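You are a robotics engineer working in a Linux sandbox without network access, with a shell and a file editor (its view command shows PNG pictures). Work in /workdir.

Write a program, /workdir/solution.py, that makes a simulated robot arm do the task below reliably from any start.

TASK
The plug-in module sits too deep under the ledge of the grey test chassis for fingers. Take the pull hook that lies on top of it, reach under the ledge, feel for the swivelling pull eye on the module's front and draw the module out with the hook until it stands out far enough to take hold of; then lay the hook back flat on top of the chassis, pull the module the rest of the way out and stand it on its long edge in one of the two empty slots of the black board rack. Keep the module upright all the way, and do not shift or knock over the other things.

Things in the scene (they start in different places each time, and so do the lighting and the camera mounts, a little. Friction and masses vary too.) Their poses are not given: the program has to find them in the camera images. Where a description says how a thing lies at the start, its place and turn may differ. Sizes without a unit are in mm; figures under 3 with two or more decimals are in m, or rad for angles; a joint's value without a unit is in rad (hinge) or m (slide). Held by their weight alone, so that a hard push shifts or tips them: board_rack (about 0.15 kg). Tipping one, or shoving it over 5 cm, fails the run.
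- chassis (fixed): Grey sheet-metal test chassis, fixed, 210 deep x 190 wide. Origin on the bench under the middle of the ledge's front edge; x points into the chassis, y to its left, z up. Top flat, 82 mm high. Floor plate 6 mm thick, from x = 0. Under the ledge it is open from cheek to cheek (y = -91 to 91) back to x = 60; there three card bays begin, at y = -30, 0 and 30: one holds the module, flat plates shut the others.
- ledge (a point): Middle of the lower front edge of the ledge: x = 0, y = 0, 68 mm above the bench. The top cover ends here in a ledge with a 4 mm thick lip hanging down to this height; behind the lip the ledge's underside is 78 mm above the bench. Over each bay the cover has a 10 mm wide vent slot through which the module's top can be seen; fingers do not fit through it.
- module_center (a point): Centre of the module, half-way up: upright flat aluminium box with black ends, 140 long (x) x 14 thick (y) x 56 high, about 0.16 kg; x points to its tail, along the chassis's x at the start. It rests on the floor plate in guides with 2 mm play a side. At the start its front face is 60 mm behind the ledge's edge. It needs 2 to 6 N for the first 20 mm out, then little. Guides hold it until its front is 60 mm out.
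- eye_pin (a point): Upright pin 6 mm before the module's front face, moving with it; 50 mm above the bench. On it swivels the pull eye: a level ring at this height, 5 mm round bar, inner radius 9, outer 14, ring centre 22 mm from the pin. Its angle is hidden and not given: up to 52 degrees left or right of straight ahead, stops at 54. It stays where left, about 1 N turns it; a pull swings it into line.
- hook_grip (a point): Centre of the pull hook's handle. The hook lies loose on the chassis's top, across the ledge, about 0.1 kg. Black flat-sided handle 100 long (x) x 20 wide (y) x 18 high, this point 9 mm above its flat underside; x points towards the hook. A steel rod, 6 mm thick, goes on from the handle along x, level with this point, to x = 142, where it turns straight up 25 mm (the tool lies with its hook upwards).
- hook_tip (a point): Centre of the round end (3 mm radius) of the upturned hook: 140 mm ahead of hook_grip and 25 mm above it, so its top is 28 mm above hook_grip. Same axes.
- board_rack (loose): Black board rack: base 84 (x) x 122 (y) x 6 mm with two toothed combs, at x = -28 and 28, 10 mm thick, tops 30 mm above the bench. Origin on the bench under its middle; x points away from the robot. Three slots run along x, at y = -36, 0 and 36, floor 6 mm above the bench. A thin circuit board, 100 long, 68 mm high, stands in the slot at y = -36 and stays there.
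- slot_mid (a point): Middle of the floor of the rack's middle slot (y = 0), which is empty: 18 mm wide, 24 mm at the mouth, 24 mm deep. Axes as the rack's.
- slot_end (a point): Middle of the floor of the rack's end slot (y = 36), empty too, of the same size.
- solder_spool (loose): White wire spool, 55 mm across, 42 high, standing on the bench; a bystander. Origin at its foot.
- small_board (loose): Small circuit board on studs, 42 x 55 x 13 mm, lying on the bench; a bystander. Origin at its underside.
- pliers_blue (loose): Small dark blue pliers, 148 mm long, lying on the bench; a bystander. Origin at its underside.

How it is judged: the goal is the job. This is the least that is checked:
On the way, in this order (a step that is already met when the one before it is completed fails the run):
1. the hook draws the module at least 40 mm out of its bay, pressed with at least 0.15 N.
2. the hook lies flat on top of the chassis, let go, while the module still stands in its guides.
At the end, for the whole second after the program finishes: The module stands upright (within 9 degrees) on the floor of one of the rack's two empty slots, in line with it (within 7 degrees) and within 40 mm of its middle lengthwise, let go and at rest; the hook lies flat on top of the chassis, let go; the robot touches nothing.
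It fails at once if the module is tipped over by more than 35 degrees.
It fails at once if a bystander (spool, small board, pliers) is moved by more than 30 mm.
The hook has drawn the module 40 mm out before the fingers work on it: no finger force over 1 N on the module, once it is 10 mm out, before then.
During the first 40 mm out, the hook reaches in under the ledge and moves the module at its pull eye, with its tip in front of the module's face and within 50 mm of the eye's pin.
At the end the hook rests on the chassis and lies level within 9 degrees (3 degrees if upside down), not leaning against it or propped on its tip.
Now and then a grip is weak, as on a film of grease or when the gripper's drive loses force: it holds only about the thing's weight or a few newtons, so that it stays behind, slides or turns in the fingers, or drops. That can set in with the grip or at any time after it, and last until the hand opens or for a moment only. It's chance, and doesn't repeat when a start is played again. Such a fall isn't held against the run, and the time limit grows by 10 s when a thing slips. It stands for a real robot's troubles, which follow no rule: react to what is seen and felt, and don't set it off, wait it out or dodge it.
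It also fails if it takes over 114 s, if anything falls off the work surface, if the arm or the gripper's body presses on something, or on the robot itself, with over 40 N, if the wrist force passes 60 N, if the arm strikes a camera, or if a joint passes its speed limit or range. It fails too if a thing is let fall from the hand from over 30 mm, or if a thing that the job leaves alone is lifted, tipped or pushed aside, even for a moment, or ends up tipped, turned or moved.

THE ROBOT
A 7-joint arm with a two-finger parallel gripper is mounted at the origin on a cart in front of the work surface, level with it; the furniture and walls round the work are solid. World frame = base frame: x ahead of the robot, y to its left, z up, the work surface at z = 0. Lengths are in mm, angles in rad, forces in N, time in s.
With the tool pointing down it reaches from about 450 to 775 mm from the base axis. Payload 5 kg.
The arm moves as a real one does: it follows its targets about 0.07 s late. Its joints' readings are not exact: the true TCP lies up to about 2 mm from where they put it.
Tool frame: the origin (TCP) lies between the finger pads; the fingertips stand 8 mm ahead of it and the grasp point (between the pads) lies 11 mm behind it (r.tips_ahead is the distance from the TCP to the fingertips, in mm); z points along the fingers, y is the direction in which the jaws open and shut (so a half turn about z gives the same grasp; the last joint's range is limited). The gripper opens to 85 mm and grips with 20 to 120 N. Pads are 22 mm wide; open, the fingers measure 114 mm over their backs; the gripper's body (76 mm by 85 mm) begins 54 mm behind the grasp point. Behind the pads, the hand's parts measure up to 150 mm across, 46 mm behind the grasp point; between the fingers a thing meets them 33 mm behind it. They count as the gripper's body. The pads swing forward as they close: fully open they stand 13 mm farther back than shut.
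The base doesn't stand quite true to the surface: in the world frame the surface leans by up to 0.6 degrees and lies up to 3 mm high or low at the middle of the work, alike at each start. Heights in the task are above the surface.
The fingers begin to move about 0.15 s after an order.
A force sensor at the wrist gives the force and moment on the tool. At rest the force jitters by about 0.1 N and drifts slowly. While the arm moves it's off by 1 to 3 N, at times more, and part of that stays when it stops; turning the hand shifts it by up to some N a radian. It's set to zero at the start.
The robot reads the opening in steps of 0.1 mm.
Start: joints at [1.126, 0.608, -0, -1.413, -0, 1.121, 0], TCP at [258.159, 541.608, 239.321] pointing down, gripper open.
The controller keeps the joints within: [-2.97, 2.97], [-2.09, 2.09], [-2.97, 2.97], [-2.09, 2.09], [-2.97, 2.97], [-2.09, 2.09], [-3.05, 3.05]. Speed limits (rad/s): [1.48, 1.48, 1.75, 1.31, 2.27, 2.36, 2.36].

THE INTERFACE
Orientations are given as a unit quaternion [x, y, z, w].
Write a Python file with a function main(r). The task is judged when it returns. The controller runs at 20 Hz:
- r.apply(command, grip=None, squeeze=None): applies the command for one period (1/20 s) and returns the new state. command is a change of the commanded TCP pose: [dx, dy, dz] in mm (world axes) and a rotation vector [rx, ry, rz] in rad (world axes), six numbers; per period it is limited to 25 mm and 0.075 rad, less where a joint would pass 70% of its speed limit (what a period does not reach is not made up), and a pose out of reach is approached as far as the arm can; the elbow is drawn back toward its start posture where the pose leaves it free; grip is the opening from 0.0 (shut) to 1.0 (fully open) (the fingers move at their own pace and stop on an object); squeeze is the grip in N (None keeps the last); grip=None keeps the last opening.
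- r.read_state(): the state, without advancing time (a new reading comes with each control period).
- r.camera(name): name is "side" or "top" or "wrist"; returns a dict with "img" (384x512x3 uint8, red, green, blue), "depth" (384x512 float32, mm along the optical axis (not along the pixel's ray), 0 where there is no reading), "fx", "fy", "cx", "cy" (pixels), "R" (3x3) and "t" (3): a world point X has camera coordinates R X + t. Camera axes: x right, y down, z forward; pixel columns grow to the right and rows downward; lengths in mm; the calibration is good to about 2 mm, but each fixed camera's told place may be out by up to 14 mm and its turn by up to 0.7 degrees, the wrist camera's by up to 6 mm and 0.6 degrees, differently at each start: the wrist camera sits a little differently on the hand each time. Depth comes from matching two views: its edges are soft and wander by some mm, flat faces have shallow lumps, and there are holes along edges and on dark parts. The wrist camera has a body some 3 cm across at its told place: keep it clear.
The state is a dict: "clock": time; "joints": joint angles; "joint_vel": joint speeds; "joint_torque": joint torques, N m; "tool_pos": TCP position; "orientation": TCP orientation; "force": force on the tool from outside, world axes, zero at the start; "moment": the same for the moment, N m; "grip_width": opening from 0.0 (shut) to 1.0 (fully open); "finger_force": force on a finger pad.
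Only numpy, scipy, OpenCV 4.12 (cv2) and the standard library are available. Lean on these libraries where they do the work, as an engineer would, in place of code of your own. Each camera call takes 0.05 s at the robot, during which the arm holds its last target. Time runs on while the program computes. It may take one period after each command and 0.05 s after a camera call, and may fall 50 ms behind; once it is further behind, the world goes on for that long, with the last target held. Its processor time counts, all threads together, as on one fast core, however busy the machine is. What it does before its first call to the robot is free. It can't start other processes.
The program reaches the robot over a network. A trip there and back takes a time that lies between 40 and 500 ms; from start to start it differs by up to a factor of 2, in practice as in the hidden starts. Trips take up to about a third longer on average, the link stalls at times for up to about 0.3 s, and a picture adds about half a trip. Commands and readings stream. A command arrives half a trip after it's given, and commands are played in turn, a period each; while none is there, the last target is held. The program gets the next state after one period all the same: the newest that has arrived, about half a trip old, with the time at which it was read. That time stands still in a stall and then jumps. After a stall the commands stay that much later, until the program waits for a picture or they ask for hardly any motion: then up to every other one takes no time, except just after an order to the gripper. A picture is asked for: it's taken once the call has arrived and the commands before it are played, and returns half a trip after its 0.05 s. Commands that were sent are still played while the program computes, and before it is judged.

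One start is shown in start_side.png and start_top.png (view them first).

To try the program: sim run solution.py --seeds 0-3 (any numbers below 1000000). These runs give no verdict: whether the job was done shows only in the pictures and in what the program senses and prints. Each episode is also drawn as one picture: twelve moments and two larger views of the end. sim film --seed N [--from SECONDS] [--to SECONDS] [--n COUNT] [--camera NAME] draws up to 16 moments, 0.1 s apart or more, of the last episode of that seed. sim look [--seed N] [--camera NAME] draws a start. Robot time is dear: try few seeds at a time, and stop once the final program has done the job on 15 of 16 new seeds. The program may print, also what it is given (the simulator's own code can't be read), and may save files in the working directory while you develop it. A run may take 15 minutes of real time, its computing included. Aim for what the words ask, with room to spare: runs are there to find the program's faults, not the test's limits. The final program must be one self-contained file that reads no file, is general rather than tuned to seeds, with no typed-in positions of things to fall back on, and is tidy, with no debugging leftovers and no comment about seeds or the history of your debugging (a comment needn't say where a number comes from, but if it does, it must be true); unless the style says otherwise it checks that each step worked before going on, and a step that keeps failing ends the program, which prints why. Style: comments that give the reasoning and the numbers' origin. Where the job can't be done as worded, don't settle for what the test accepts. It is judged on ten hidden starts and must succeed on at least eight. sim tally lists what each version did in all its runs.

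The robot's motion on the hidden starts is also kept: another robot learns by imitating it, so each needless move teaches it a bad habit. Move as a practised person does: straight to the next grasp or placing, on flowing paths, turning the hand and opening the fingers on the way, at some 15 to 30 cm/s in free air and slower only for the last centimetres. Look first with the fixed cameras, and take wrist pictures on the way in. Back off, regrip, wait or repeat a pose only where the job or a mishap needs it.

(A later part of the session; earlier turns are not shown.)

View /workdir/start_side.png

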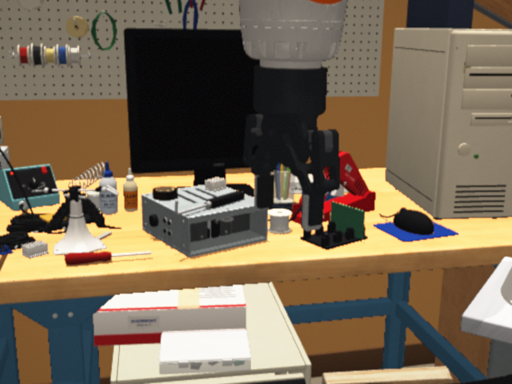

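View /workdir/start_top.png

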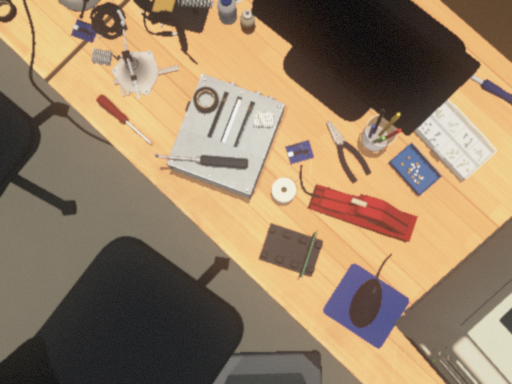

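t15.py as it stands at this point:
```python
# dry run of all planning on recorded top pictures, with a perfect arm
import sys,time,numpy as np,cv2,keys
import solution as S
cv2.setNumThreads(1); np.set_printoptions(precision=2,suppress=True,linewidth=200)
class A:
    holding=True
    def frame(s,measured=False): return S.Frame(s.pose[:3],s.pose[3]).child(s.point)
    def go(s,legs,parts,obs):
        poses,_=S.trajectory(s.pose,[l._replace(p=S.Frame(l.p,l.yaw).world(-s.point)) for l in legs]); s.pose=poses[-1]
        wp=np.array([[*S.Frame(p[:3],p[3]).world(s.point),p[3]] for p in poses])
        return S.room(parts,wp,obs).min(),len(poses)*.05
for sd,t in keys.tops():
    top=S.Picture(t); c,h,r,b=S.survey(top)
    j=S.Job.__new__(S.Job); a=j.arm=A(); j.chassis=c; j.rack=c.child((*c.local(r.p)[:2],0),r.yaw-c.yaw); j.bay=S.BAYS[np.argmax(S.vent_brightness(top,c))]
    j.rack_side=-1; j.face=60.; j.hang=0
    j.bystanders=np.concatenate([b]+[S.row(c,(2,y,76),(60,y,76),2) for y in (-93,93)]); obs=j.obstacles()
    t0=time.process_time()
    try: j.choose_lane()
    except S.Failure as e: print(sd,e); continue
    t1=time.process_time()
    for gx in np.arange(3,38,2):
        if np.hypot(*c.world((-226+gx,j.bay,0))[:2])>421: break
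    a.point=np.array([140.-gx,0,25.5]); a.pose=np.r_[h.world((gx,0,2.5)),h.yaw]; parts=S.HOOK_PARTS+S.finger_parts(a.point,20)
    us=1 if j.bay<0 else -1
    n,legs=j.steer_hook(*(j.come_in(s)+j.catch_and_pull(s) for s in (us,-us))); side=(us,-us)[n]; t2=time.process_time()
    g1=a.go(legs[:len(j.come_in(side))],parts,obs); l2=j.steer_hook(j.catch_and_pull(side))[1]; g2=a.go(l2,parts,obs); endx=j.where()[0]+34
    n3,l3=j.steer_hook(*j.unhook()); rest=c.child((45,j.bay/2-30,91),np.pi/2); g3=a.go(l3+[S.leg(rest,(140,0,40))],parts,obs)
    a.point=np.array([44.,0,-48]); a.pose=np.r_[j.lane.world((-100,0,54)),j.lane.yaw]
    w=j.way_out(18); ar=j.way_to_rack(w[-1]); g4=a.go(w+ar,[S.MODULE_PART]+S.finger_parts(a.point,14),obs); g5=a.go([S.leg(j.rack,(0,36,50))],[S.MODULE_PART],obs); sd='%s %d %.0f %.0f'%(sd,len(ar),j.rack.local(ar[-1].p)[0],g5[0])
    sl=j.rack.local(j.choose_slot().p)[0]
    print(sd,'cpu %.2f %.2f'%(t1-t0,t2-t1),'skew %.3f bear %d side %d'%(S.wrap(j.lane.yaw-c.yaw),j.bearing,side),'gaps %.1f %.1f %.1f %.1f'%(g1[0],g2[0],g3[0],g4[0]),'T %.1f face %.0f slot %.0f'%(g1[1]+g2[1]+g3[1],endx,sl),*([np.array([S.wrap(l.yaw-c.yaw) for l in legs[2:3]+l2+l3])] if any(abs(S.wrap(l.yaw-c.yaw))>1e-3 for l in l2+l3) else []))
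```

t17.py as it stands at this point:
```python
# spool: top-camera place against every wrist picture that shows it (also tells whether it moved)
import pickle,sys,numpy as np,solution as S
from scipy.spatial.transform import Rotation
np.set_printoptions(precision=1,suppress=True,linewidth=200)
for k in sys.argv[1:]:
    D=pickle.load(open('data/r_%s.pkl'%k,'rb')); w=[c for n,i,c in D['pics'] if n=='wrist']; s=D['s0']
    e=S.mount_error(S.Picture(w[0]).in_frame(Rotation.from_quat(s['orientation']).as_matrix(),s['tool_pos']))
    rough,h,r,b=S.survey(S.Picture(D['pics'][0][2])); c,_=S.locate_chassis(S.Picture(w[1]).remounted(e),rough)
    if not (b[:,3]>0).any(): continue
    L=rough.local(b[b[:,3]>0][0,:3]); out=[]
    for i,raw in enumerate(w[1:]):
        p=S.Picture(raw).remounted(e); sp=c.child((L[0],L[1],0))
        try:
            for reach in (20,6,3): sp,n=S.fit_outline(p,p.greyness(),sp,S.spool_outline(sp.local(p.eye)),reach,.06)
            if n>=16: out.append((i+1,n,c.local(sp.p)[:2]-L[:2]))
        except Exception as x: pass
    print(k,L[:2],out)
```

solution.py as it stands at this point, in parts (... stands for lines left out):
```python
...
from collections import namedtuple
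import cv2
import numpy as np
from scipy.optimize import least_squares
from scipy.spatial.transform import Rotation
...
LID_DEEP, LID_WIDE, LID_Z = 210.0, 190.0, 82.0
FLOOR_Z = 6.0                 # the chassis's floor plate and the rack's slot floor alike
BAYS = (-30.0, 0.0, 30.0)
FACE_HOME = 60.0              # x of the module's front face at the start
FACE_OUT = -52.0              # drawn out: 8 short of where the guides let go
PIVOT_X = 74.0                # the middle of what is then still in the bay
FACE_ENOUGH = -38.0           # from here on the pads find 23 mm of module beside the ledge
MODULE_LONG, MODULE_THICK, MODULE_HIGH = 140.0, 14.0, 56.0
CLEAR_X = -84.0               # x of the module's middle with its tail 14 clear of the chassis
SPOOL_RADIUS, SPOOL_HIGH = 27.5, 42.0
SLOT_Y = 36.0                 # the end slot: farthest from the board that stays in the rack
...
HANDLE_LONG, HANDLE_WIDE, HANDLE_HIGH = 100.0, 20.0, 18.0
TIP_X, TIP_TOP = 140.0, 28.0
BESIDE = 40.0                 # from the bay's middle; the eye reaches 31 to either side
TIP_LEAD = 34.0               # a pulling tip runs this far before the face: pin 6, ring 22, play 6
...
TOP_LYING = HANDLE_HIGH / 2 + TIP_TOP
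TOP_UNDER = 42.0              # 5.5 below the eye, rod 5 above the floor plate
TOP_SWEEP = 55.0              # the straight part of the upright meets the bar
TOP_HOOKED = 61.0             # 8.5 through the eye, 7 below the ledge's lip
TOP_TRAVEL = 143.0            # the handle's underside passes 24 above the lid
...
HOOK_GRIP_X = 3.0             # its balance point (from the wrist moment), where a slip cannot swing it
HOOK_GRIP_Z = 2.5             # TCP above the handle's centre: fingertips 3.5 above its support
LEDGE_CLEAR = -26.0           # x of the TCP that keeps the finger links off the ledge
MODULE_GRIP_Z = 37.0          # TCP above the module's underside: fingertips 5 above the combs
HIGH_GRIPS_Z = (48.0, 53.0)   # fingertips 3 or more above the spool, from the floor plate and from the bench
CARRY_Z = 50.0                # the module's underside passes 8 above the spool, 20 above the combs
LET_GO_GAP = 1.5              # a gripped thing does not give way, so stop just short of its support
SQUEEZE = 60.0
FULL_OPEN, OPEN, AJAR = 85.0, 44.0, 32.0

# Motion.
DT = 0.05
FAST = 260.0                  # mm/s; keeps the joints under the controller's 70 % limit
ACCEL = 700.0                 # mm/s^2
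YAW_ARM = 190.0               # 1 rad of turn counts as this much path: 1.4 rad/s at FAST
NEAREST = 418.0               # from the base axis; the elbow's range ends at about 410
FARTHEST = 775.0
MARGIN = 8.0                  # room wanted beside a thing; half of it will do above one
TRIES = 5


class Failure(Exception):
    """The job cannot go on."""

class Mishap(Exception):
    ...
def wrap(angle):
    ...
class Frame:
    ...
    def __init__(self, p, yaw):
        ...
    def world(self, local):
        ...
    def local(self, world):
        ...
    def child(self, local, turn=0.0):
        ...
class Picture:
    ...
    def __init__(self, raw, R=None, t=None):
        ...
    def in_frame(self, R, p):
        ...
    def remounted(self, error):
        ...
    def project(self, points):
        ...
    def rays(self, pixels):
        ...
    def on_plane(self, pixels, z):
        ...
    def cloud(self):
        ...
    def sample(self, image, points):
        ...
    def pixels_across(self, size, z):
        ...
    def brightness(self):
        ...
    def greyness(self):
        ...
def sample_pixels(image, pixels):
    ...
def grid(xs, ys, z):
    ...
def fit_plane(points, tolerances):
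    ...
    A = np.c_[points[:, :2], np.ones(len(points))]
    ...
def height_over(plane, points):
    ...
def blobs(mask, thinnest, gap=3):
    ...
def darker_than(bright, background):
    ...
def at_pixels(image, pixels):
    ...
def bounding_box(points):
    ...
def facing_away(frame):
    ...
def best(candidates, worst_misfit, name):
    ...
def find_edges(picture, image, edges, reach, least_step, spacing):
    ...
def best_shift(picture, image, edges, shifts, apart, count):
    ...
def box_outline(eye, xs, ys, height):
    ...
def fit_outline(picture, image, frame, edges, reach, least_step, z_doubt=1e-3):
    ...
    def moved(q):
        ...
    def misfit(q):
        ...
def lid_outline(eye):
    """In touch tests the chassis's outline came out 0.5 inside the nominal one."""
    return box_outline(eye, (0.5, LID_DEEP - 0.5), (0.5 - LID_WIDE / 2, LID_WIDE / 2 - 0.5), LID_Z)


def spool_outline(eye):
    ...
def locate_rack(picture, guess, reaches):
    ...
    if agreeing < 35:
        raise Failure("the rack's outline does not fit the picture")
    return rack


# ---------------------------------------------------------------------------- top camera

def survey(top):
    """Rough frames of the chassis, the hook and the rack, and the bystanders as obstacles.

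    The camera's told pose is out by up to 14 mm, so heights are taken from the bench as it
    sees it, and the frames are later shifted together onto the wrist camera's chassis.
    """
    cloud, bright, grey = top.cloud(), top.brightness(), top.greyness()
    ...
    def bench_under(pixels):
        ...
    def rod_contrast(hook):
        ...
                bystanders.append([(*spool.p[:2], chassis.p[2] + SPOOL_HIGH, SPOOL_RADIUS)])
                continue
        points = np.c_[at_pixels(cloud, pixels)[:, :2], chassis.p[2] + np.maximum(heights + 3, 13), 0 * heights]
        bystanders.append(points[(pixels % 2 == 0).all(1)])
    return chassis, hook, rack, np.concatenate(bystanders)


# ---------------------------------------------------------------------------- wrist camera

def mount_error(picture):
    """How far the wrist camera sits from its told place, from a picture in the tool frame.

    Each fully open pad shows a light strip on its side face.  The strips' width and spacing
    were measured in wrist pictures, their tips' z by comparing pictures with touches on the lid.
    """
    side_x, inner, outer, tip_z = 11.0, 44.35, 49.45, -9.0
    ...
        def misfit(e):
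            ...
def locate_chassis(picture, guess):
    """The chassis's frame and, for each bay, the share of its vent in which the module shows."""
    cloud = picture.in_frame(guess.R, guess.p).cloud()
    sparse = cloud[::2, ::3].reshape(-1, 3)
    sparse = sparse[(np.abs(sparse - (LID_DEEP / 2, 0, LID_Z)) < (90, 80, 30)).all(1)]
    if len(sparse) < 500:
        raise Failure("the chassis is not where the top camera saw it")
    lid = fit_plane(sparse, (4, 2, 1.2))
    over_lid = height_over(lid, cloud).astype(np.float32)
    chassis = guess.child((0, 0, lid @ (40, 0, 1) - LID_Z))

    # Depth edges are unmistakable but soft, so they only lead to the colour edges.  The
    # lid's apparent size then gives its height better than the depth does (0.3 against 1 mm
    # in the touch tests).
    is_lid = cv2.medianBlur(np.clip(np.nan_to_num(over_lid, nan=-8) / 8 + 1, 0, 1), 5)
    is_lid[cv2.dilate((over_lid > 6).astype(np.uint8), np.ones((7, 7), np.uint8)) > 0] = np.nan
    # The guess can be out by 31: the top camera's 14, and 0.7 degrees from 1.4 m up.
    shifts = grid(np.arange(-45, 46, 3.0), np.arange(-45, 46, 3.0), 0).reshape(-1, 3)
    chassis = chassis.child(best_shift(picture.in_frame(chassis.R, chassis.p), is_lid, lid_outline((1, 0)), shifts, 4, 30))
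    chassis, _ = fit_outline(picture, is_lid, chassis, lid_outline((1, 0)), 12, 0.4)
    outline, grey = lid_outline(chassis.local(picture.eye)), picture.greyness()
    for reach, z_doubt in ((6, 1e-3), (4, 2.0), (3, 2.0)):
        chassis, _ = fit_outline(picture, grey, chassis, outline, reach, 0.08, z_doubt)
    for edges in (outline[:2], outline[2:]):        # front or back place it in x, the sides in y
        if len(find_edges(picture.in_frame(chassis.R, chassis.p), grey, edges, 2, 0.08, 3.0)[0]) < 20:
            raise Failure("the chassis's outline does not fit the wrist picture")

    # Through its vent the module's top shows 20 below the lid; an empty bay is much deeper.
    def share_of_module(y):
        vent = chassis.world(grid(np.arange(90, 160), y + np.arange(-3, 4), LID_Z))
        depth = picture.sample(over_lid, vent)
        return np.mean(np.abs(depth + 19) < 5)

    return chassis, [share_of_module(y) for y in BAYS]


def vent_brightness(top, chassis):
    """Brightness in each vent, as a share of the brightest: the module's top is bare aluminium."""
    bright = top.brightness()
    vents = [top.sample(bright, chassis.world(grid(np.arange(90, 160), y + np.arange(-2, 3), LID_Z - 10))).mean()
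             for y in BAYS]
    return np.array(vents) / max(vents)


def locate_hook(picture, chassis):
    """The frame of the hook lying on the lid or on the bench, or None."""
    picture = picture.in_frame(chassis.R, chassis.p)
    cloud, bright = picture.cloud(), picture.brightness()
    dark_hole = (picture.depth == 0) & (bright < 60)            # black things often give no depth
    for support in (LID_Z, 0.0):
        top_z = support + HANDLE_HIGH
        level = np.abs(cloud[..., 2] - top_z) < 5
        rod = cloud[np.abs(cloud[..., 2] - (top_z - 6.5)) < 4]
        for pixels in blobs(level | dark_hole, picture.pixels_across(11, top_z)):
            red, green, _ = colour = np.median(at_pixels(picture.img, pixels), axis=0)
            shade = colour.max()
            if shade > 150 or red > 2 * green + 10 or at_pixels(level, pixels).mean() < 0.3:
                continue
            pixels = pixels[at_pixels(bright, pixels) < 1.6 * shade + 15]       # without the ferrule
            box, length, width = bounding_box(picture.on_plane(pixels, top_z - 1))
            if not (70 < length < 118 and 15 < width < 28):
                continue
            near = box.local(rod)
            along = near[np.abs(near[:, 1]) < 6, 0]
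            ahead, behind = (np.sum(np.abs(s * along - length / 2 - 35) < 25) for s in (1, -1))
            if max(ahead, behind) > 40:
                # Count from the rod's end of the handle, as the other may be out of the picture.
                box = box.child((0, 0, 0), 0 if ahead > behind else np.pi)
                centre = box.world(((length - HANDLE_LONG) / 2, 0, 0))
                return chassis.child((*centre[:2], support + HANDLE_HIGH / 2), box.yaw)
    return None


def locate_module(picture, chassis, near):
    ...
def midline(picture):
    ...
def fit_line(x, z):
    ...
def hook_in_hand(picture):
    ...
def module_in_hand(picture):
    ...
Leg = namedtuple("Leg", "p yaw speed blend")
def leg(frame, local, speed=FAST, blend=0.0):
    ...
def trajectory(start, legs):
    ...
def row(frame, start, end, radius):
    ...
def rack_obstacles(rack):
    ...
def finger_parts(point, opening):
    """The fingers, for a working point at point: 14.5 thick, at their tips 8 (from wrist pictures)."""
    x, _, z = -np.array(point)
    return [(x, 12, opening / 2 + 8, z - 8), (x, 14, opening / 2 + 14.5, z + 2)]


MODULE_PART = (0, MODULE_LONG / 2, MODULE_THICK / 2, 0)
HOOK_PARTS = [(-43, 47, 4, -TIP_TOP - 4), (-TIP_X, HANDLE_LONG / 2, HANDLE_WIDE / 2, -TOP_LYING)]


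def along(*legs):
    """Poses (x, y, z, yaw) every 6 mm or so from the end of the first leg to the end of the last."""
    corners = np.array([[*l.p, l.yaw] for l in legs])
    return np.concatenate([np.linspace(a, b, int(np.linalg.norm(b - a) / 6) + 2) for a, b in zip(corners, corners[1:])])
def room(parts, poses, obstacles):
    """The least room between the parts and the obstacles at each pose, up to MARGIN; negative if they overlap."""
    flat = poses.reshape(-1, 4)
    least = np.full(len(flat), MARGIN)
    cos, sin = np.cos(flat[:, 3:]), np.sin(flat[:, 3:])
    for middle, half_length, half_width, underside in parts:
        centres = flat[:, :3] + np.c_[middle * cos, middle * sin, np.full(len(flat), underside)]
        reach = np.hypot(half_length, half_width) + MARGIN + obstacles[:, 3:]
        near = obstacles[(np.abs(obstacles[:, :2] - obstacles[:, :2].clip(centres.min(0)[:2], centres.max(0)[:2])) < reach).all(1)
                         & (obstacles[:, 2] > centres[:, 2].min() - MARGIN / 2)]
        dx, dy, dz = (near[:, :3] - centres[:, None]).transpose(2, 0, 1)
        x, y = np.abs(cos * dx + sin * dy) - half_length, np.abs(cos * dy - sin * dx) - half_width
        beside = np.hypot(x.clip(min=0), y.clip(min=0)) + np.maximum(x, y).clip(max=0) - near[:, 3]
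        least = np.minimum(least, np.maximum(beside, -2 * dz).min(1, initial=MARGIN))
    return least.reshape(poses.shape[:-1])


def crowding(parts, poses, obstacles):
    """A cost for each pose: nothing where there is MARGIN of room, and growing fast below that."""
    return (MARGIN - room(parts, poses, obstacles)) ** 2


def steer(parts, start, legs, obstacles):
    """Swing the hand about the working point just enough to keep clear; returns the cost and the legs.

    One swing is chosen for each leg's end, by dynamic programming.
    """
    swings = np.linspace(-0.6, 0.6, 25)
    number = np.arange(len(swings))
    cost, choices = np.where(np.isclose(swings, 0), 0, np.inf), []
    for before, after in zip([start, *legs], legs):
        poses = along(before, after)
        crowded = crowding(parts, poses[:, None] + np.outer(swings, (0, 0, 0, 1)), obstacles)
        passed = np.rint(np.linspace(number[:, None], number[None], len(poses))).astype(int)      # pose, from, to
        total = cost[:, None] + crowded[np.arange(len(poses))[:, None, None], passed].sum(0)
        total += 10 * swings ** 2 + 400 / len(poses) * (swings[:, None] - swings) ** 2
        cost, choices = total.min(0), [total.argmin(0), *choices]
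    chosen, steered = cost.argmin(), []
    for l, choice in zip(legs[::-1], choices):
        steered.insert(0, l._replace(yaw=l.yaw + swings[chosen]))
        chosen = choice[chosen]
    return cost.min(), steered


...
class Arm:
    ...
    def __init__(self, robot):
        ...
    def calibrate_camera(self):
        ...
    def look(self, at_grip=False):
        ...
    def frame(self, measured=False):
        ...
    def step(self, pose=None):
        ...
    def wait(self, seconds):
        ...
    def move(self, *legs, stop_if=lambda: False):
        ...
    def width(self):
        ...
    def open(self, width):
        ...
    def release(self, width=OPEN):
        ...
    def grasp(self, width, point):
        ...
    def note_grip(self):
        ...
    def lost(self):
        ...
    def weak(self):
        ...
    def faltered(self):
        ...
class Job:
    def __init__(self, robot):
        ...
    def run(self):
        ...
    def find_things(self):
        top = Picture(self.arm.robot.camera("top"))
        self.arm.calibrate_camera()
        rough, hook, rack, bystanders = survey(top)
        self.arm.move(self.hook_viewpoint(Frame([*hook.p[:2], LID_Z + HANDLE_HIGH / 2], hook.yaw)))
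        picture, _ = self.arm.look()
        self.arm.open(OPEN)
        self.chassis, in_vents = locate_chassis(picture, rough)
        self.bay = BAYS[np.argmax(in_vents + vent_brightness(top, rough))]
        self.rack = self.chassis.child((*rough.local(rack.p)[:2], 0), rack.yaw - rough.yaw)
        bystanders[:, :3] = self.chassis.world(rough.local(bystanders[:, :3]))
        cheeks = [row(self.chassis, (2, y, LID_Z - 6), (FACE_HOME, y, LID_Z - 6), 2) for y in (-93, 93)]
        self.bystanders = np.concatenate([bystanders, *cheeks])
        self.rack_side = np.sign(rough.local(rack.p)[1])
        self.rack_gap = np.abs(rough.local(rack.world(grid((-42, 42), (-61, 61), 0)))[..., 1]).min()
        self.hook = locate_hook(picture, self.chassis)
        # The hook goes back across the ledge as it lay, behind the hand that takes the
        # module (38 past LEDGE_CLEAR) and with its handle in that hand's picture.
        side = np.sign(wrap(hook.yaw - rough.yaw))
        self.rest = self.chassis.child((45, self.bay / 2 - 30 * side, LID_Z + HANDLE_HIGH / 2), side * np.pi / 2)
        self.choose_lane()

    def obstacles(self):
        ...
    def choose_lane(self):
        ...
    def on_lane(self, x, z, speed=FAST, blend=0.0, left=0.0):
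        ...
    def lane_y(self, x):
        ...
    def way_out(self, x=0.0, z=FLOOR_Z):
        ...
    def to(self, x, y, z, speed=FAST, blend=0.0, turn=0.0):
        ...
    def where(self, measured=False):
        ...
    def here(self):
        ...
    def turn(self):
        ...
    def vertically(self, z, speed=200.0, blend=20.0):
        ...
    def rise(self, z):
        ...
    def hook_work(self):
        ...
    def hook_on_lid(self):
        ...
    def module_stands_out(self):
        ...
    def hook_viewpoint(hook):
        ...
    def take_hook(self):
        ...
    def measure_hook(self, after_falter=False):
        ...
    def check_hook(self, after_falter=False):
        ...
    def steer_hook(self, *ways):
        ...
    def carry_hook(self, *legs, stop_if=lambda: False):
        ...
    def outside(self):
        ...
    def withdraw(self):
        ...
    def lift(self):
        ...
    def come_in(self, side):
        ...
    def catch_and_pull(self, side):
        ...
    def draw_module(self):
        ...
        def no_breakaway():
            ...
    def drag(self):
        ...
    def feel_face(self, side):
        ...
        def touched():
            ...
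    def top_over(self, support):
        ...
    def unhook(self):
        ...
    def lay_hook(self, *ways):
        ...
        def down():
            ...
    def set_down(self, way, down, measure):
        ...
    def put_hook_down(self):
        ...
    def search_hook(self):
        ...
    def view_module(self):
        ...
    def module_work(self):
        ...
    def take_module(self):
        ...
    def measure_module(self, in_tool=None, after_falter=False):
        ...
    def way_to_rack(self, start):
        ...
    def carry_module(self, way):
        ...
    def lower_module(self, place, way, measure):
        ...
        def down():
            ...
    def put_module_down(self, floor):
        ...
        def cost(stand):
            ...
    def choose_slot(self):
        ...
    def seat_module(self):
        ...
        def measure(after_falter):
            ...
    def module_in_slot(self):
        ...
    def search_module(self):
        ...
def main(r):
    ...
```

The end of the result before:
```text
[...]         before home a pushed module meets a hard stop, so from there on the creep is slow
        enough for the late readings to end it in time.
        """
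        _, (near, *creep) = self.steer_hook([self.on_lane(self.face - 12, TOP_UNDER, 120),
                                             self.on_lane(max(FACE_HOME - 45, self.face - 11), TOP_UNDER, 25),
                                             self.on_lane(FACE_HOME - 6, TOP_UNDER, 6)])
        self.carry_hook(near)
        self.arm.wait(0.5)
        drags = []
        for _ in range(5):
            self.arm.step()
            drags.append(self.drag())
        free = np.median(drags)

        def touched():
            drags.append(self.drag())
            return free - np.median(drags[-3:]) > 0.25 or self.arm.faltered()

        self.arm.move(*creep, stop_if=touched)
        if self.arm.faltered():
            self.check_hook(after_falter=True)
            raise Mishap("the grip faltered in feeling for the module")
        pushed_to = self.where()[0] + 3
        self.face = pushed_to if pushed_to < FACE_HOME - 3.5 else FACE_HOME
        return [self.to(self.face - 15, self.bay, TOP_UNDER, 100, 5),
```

```bash
cd /workdir && python3 t15.py | sed 's/cpu [0-9.]* [0-9.]*//' > before.txt && python3 - <<'E'
s=open('solution.py').read()
def rep(a,b,n=1):
    global s
    assert s.count(a)==n,(a,s.count(a)); s=s.replace(a,b)
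def span(a,b,new):
    global s
    i=s.index(a); j=s.index(b,i); s=s[:i]+new+s[j:]
span("def survey(top):","\n\n# ---------------------------------------------------------------------------- wrist camera",'''class Survey:
    """What the top camera finds: rough frames of the chassis, the hook and the rack, and the bystanders.

    The camera's told pose is out by up to 14 mm, so heights are taken from the bench as it
    sees it, and the finds are later shifted together onto the wrist camera's chassis.
    """

    def __init__(self, top):
        self.top, self.cloud, self.bright, self.grey = top, top.cloud(), top.brightness(), top.greyness()
        sparse = self.cloud[::4, ::4].reshape(-1, 3)
        self.height = height_over(fit_plane(sparse[np.abs(sparse[:, 2]) < 35], (12, 6, 4, 3)), self.cloud)
        self.chassis, lid_pixels = self.find_chassis()
        self.hook = self.find_hook(lid_pixels)
        self.rack = self.find_rack()
        self.bystanders = self.find_bystanders()

    def box(self, pixels, height):
        """The bounding box of pixels that show something at that height above the bench."""
        bench_z = np.nanmedian(at_pixels(self.cloud[..., 2], pixels) - at_pixels(self.height, pixels))
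        return bounding_box(self.top.on_plane(pixels, bench_z + height))

    def find_chassis(self):
        lids = []
        for pixels in blobs(np.abs(self.height - LID_Z - 5) < 28, 11, gap=7):
            box, length, width = self.box(pixels, LID_Z)
            lids.append((abs(length - LID_DEEP) + abs(width - LID_WIDE), (box, pixels)))
        box, pixels = best(lids, 35, "chassis")
        chassis = facing_away(box).child((-LID_DEEP / 2, 0, -LID_Z))
        return fit_outline(self.top, self.grey, chassis, lid_outline(chassis.local(self.top.eye)), 4, 0.08)[0], pixels

    def find_hook(self, lid_pixels):
        """Its handle is the one dark patch on the lid that is wider than the vents and the tape roll's wall."""
        on_lid = np.zeros(self.bright.shape, np.uint8)
        on_lid[lid_pixels[:, 1], lid_pixels[:, 0]] = 1
        on_lid = cv2.dilate(on_lid, np.ones((9, 9), np.uint8)) > 0
        handles = []
        for dark in darker_than(self.bright, np.median(self.bright[on_lid])):
            for pixels in blobs(on_lid & dark, 7, gap=1):
                box, length, width = bounding_box(self.top.on_plane(pixels, self.chassis.p[2] + LID_Z + HANDLE_HIGH))
                handles.append((abs(length - HANDLE_LONG) + 2 * abs(width - HANDLE_WIDE), box))
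        handle = best(handles, 50, "hook")

        def rod_contrast(hook):
            strip = hook.world(grid(np.arange(60, 130, 2), np.arange(-12, 13), 0))
            across = self.top.sample(self.bright, strip).mean(1)
            return np.abs(across[5:-5] - (across[:-10] + across[10:]) / 2).max()

        return max((handle.child((0, 0, -HANDLE_HIGH / 2), turn) for turn in (0, np.pi)), key=rod_contrast)

    def find_rack(self):
        """It is the low, dark plate within reach that has a green board in one end slot."""
        red, green, blue = self.top.img.astype(np.float32).transpose(2, 0, 1)
        greenness = green - np.maximum(red, blue)
        board, low = greenness > 3, ~(self.height > 80) & ~(self.height < -25)
        racks = []
        for dark in darker_than(self.bright, np.median(self.bright[np.abs(self.height) < 3])):
            for pixels in blobs((dark | board) & low, 7, gap=5):
                if at_pixels(board, pixels).sum() < 15 or np.isnan(at_pixels(self.height, pixels)).all():
                    continue
                box, length, width = self.box(pixels, FLOOR_Z)
                greenest = pixels[np.argsort(at_pixels(greenness, pixels))[-15:]]
                board_at = np.median(box.local(self.top.on_plane(greenest, box.p[2] + 40))[:, 0])
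                if np.hypot(*box.p[:2]) < FARTHEST:
                    racks.append((abs(length - 122) + abs(width - 84) + abs(abs(board_at) - SLOT_Y),
                                  box.child((0, 0, -FLOOR_Z), np.sign(board_at) * np.pi / 2)))
        return locate_rack(self.top, best(racks, 55, "rack"), (6, 3))

    def find_bystanders(self):
        """Whatever else stands within 350 of the ledge, as obstacles (x, y, z of the top, radius)."""
        # The small board and the pliers are too low for the depth, but they are blue.
        other = (self.height > 8) | (self.height > -6) & (self.grey > 0.08)
        other &= np.linalg.norm(self.cloud - self.chassis.p, axis=-1) < 350
        # Depth smears edges, so leave out 12 around the chassis, the rack and the hook's overhanging tip.
        for thing, middle, half_size in ((self.chassis, LID_DEEP / 2, (LID_DEEP / 2, LID_WIDE / 2)),
                                         (self.rack, 0, (42, 61)), (self.hook, TIP_X - 30, (35, 10))):
            other[other] = (np.abs(thing.local(self.cloud[other])[:, :2] - (middle, 0)) - half_size > 12).any(1)
        obstacles, bench_z = [np.empty((0, 4))], self.chassis.p[2]
        for pixels in blobs(other, 3):
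            pixels = pixels[at_pixels(other, pixels)]
            spool = self.as_spool(pixels)
            if spool is None:
                pixels = pixels[(pixels % 2 == 0).all(1)]
                tops = bench_z + np.maximum(at_pixels(self.height, pixels) + 3, 13)
                obstacles.append(np.c_[at_pixels(self.cloud, pixels)[:, :2], tops, np.zeros(len(tops))])
            else:
                obstacles.append([(*spool.p[:2], bench_z + SPOOL_HIGH, SPOOL_RADIUS)])
        return np.concatenate(obstacles)

    def as_spool(self, pixels):
        """The spool's frame if the pixels show it.  It can leave mere millimetres, so go by its colour edge."""
        tall = np.percentile(at_pixels(self.height, pixels), 75)
        box, length, width = self.box(pixels, tall)
        if abs(tall - SPOOL_HIGH) > 8 or width < 40 or length > 85:
            return None
        spool = box.child((0, 0, -tall))
        for reach in (6, 3):
            outline = spool_outline(spool.local(self.top.eye))
            spool, agreeing = fit_outline(self.top, self.grey, spool, outline, reach, 0.06)
        return spool if agreeing >= 24 else None

    def vent_brightness(self):
        """Brightness in each vent, as a share of the brightest: the module's top is bare aluminium."""
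        vents = [self.chassis.world(grid(np.arange(90, 160), y + np.arange(-2, 3), LID_Z - 10)) for y in BAYS]
        brightness = np.array([self.top.sample(self.bright, vent).mean() for vent in vents])
        return brightness / brightness.max()
''')
span("def vent_brightness(top, chassis):","def locate_hook(","")
rep("        rough, hook, rack, bystanders = survey(top)\n","        survey = Survey(top)\n        rough, hook, rack, bystanders = survey.chassis, survey.hook, survey.rack, survey.bystanders\n")
rep("vent_brightness(top, rough)","survey.vent_brightness()")
rep('''        cheeks = [row(''','''        # The cheeks count as ending below the lid, so that they do not crowd a hook lying on it.
        cheeks = [row(''')
rep('''    chassis = chassis.child(best_shift(picture.in_frame(chassis.R, chassis.p), is_lid, lid_outline((1, 0)), shifts, 4, 30))
    chassis, _ = fit_outline(picture, is_lid, chassis, lid_outline((1, 0)), 12, 0.4)
''','''    rim = lid_outline((1, 0))
    chassis = chassis.child(best_shift(picture.in_frame(chassis.R, chassis.p), is_lid, rim, shifts, 4, 30))
    chassis, _ = fit_outline(picture, is_lid, chassis, rim, 12, 0.4)
''')
span("        reach = np.hypot(half_length","        dx, dy, dz",'''        # To save time, take only the obstacles that reach into the part's bounding box.
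        low, high = centres.min(0), centres.max(0)
        distance = np.abs(obstacles[:, :2] - obstacles[:, :2].clip(low[:2], high[:2])).max(1) - obstacles[:, 3]
        near = obstacles[(distance < half_length + half_width + MARGIN) & (obstacles[:, 2] > low[2] - MARGIN / 2)]
''')
rep('''14.5 thick, at their tips 8 (from wrist pictures)."""''','''14.5 thick, at the tips under 8 (in wrist pictures)."""''')
rep('''HOOK_PARTS = [(-43, 47, 4, -TIP_TOP - 4), (-TIP_X, HANDLE_LONG / 2, HANDLE_WIDE / 2, -TOP_LYING)]''','''HOOK_PARTS = [(-43, 47, 4, -TIP_TOP - 4),                                   # rod
              (-TIP_X, HANDLE_LONG / 2, HANDLE_WIDE / 2, -TOP_LYING)]       # handle''')
rep('''    One swing is chosen for each leg's end, by dynamic programming.
''','''    One swing is chosen for each leg's end, by dynamic programming.  Swings, and more so quick
    changes of swing, cost a little: about as much as giving up a millimetre of the margin.
''')
rep("FARTHEST = 775.0\n","FARTHEST = 775.0              # the told reach\n")
rep('''    """In touch tests the chassis's outline came out 0.5 inside the nominal one."""''','''    """The chassis's silhouette; in touch tests it came out 0.5 inside the nominal one."""''')
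open('solution.py','w').write(s)
t=open('t15.py').read().replace("c,h,r,b=S.survey(top)","V=S.Survey(top); c,h,r,b=V.chassis,V.hook,V.rack,V.bystanders").replace("S.vent_brightness(top,c)","V.vent_brightness()")
open('t15.py','w').write(t)
t=open('t17.py').read().replace("rough,h,r,b=S.survey(S.Picture(D['pics'][0][2]))","V=S.Survey(S.Picture(D['pics'][0][2])); rough,b=V.chassis,V.bystanders")
open('t17.py','w').write(t)
import ast,re
t=ast.parse(s)
names=[n.name for n in ast.walk(t) if isinstance(n,(ast.FunctionDef,ast.ClassDef))]+[x.id for n in t.body if isinstance(n,ast.Assign) for x in ast.walk(n.targets[0]) if isinstance(x,ast.Name)]
print([n for n in names if len(re.findall(r'\b'+n+r'\b',s))<2], max(map(len,s.splitlines())))
E
python3 t15.py | sed 's/cpu [0-9.]* [0-9.]*//' | diff - before.txt && echo same; sed -n '/def top_over/,$p' solution.py
```

```text
['main'] 120
same
    def top_over(self, support):
        """Height of the hook's top at which its lowest point is just above that support."""
        return support + TOP_LYING + LET_GO_GAP + self.hang

    def unhook(self):
        """Two ways to ease the pull, dip out of the eye and rise beside it; first that away from the robot."""
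        x, low = FACE_OUT - TIP_LEAD + 5, max(TOP_UNDER - 1, self.top_over(0) - 1)
        ways = [[self.on_lane(x, TOP_HOOKED, 70, 3), self.on_lane(x, low, 90, 3),
                 self.on_lane(x, low, 150, 12, left), self.on_lane(x, TOP_TRAVEL + 5, FAST, 55, left)]
                for left in (-32, 32)]
        return sorted(ways, key=lambda way: -np.hypot(*way[-1].p[:2]))

    def lay_hook(self, *ways):
        """Take the hook along one of the ways to its resting place and let go.

        A weak grip is no reason to give up here: the lid is where it would be put down anyway.
        """
        def down():
            # Glide in to 11 above the resting height: a hook dropped from there still lies between
            # the fingertips, whereas from higher up they would shut and come down on its handle.
            z = self.top_over(-HANDLE_HIGH / 2)
            return [leg(self.rest, (TIP_X, 0, z + 11), FAST, 7), leg(self.rest, (TIP_X, 0, z), 45)]

        self.set_down(self.steer_hook(*ways)[1], down, self.measure_hook)
        self.arm.release()

    def set_down(self, way, down, measure):
        """Follow the way and the legs that down() gives, measuring anew whenever the grip falters."""
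        legs = way + down()
        while legs:
            left = len(self.arm.move(*legs, stop_if=self.arm.faltered))
            if left:
                measure(after_falter=True)
            legs = (way + down())[-left:] if left else []

    def put_hook_down(self):
        """Lay the hook on the nearest safe place, so as to take it afresh."""
        hand_x, _, hand_z = self.chassis.local(self.arm.pose[:3])
        self.pulling = False
        too_loose_to_lift = self.arm.weak() or self.arm.point[0] > TIP_X + 8
        # The bench ends close before the ledge (45 or more in the top pictures), so to lie
        # there the hook has to slant, tip well inside and handle toward the rack.
        low, slant = max(TOP_UNDER, self.top_over(0)), -0.6 * self.rack_side
        x, y = min(43, self.face - 10), (min(self.rack_gap, 155) - 134) * self.rack_side
        slide = [self.vertically(low, 100, 3), self.to(x, y, low, 150, 3, slant),
                 self.to(x, y, self.top_over(0), 30, 0, slant)]
        free = room(HOOK_PARTS + finger_parts(self.arm.point, OPEN), along(*slide), self.obstacles()).min() > 0
        if hand_x > 20:
            self.arm.move(self.vertically(self.top_over(LID_Z), 40), stop_if=self.arm.lost)
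            self.arm.release()
        elif hand_z < LID_Z and self.face > 45 and too_loose_to_lift and free:
            self.arm.move(*slide, stop_if=self.arm.lost)
            self.arm.release()
        else:
            self.lay_hook(self.lift())

    def search_hook(self):
        """Look for the hook: where the hand let go, then before the ledge, then on the lid."""
        x, y, _ = self.where()
        here = self.chassis.child((x, y, LID_Z + (100 if x > -30 else 60)), self.turn())
        for view in (leg(here, (25, 0, 0)), self.to(-70, 0, 210), self.hook_viewpoint(self.rest)):
            self.arm.move(*self.rise(LID_Z + 45), view)
            picture, _ = self.arm.look()
            self.hook = locate_hook(picture, self.chassis)
            self.module = locate_module(picture, self.chassis, self.to(0, self.bay, 0).p) or self.module
            if self.hook is not None:
                return
        raise Failure("the hook is nowhere to be seen")

    def view_module(self):
        """On the way to the module, check both that it stands out and that the hook lies."""
        view = self.to(LEDGE_CLEAR, self.bay, LID_Z + 50)
        self.arm.move(*self.rise(LID_Z + 45), view)
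        picture, _ = self.arm.look()
        self.hook, self.module = locate_hook(picture, self.chassis), locate_module(picture, self.chassis, view.p)
        if self.module is None:
            self.face = max(self.face, -30)         # with more than that out it would have been seen
        else:
            self.face = self.chassis.local(self.module.p)[0] - MODULE_LONG / 2 - 4

    # ------------------------------------------------------------------------ module
    # While the module is held, the working point is the middle of its underside.

    def module_work(self):
        if self.module is None:
            self.search_module()
            if self.module_in_slot():
                return
        self.carry_module(self.take_module())
        self.seat_module()
        if not self.module_in_slot():
            raise Mishap("the module does not stand in the slot")

    def take_module(self):
        """Grip it as near its middle as the ledge allows; returns the legs that take it out."""
        module, self.module, self.hang = self.module, None, 0.0
        x, y, z = self.chassis.local(module.p)
        inside = x + MODULE_LONG / 2 > -5 and abs(y) < LID_WIDE / 2
        if inside and x > 0:
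            # It sits a little askew in its guides; closing on the lane's line straightens it.
            z, module = FLOOR_Z, self.lane.child((x - PIVOT_X, 0, FLOOR_Z))
        short, way = (max(0, x - LEDGE_CLEAR), self.way_out(x, z)) if inside else (0, [])
        # Grip it low, which holds better, unless the fingers have to pass over the spool.
        start, slot = leg(module, (0, 0, 0)), leg(self.rack, (0, SLOT_Y, FLOOR_Z))
        poses = np.r_[along(start, start, *way), along(slot, slot)]
        for grip_z in (MODULE_GRIP_Z, *HIGH_GRIPS_Z):
            if room(finger_parts((short, 0, -grip_z), OPEN), poses, self.bystanders).min() > MARGIN / 2:
                break
        self.arm.move(leg(module, (-short, 0, MODULE_HIGH + 40), 220, 12), leg(module, (-short, 0, grip_z + 19), 220),
                      leg(module, (-short, 0, grip_z), 120))
        self.arm.grasp(MODULE_THICK, (short, 0, -grip_z))
        return way

    def measure_module(self, in_tool=None, after_falter=False):
        """Take the module's place in the fingers from a picture; True if it is fit to carry on."""
        seen = module_in_hand(in_tool or self.arm.look(after_falter)[1])
        if seen is None or self.arm.lost():
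            self.arm.release()
            raise Mishap("the module left the fingers")
        height, droop = seen
        hang = MODULE_LONG / 2 * abs(droop) + self.arm.point[0] * droop
        # Make up for a slight tilt by holding it higher.  Not for more: from 6 above CARRY_Z
        # the bench still stops a tail that swings down at about 32 degrees.
        fit = not self.arm.weak() and hang < (6 if droop > 0 else 11)
        self.hang = hang if fit else 0.0
        self.arm.point[2] = -height - self.hang
        return fit

    def way_to_rack(self, start):
        """Legs in the air to beside the rack, where the module hides none of it from the camera.

        They go round the chassis's corner, or end farther from it, only if they must.
        """
        obstacles = np.r_[self.bystanders, row(self.chassis, (2, -93, LID_Z), (2, 93, LID_Z), 2)]
        corner = self.to(CLEAR_X - 3, (LID_WIDE / 2 + 22) * self.rack_side, CARRY_Z, 180, 25)
        over_slot = leg(self.rack, (0, SLOT_Y, CARRY_Z))
        ways = [[*detour, leg(self.rack, (x, SLOT_Y + 54, CARRY_Z), 180)]
                for x in (-15, -25, -35) for detour in ([], [corner])]
        return min(ways, key=lambda way: crowding([MODULE_PART], along(start, *way, over_slot), obstacles).max())

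    def carry_module(self, way):
        """Draw it clear, lift it and take the rack's picture on the way in."""
        floor, air = way[:-1], way[-1:] or [self.vertically(CARRY_Z, 150, 12)]
        air += self.way_to_rack(air[0])
        legs = floor + air
        while legs:
            legs = self.arm.move(*legs, stop_if=self.arm.faltered)
            if legs and len(legs) > len(air) and self.where()[0] > -30:
                self.arm.release()      # the floor plate and the bench still carry it
                raise Mishap("the grip faltered in pulling the module")
            if legs and not self.measure_module(after_falter=True):
                self.put_module_down(legs[:-len(air)])
        picture, in_tool = self.arm.look()
        self.rack = locate_rack(picture, self.rack, (16, 6, 3))
        if not self.measure_module(in_tool):
            self.put_module_down([])

    def lower_module(self, place, way, measure):
        """Follow the way, stand the module on the place and let go; a tilt is pressed out on the way down."""
        def down():
            z = LET_GO_GAP - max(0, self.hang - 3)
            return [leg(place, (0, 0, z + 7), 90), leg(place, (0, 0, z), 35)]

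        self.set_down(way, down, measure)
        self.arm.release(AJAR)

    def put_module_down(self, floor):
        """Stand it for a fresh grip before the ledge, as far to the rack's side as there is room.

        The bench is deepest on that side.  A loose module may drag its tail, so the way has
        to be clear at the bench's level, and the place for the open fingers as well.
        """
        x, y, z = self.chassis.local((floor[-1] if floor else self.here()).p)
        fingers = finger_parts(self.arm.point, OPEN) + finger_parts((0, 0, -MODULE_GRIP_Z), OPEN)
        obstacles = self.obstacles()

        def cost(stand):
            poses = along(self.to(x, y, 0, turn=self.turn()), leg(stand, (0, 0, 0)))
            return crowding([MODULE_PART], poses, obstacles).sum() + crowding(fingers, poses[-1:], obstacles).sum()

        offsets = np.arange(115, min(y * self.rack_side, 0) - 5, -5)
        stand = min((self.chassis.child((CLEAR_X + 2, self.rack_side * offset, 0)) for offset in offsets), key=cost)
        self.lower_module(stand, floor + [leg(stand, (0, 0, max(z, LET_GO_GAP + 7)), 100, 8)], self.measure_module)
        raise Mishap("the module slipped in the fingers")

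    def choose_slot(self):
        """The middle of the end slot, shifted lengthwise if the arm's reach or a bystander asks for it.

        The module overhangs the rack by 28, and the spool can stand just there.
        """
        shifts = sorted(range(-26, 27, 2), key=abs)
        places = self.rack.world([(shift, SLOT_Y, FLOOR_Z) for shift in shifts])
        hands = places - self.rack.R @ self.arm.point
        cost = crowding([MODULE_PART, *finger_parts(self.arm.point, AJAR)],
                        np.c_[places, np.full(len(places), self.rack.yaw)], self.bystanders)
        cost += (NEAREST + 2 - np.linalg.norm(hands[:, :2], axis=1)).clip(min=0) ** 2 / 4
        return Frame(places[cost.argmin()], self.rack.yaw)

    def seat_module(self):
        slot = self.choose_slot()

        def measure(after_falter):
            # Over the rack a loose module is best lowered into the slot; beside it, it could foul the combs.
            if not self.measure_module(after_falter=after_falter) and slot.local(self.arm.frame().p)[1] > 15:
                self.put_module_down([])

        # The combs' tops are 24 above the slot's floor: be in line 8 before that.
        self.lower_module(slot, [leg(slot, (0, 0, CARRY_Z - FLOOR_Z), 160, 12)], measure)
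        self.arm.move(self.vertically(FLOOR_Z + MODULE_HIGH + 45))
        self.module = locate_module(self.arm.look()[0], self.chassis, slot.p)

    def module_in_slot(self):
        if self.module is None:
            return False
        x, y, z = self.rack.local(self.module.p)
        in_line = abs(wrap(self.module.yaw - self.rack.yaw)) < 0.08
        return in_line and abs(x) < 35 and abs(y - SLOT_Y) < 5 and abs(z - FLOOR_Z) < 4

    def search_module(self):
        here = self.chassis.child((*self.where()[:2], 0), self.turn())
        self.arm.open(OPEN)
        self.arm.move(*self.rise(LID_Z + 30), leg(here, (10, 0, LID_Z + 65)))
        self.module = locate_module(self.arm.look()[0], self.chassis, here.p)
        if self.module is None:
            raise Failure("the module no longer stands upright where it was let go")


def main(r):
    try:
        Job(r).run()
    except Failure as failure:
        print(f"stopped: {failure}")
    else:
        print("done: the module stands in the rack and the hook lies on the chassis")
```

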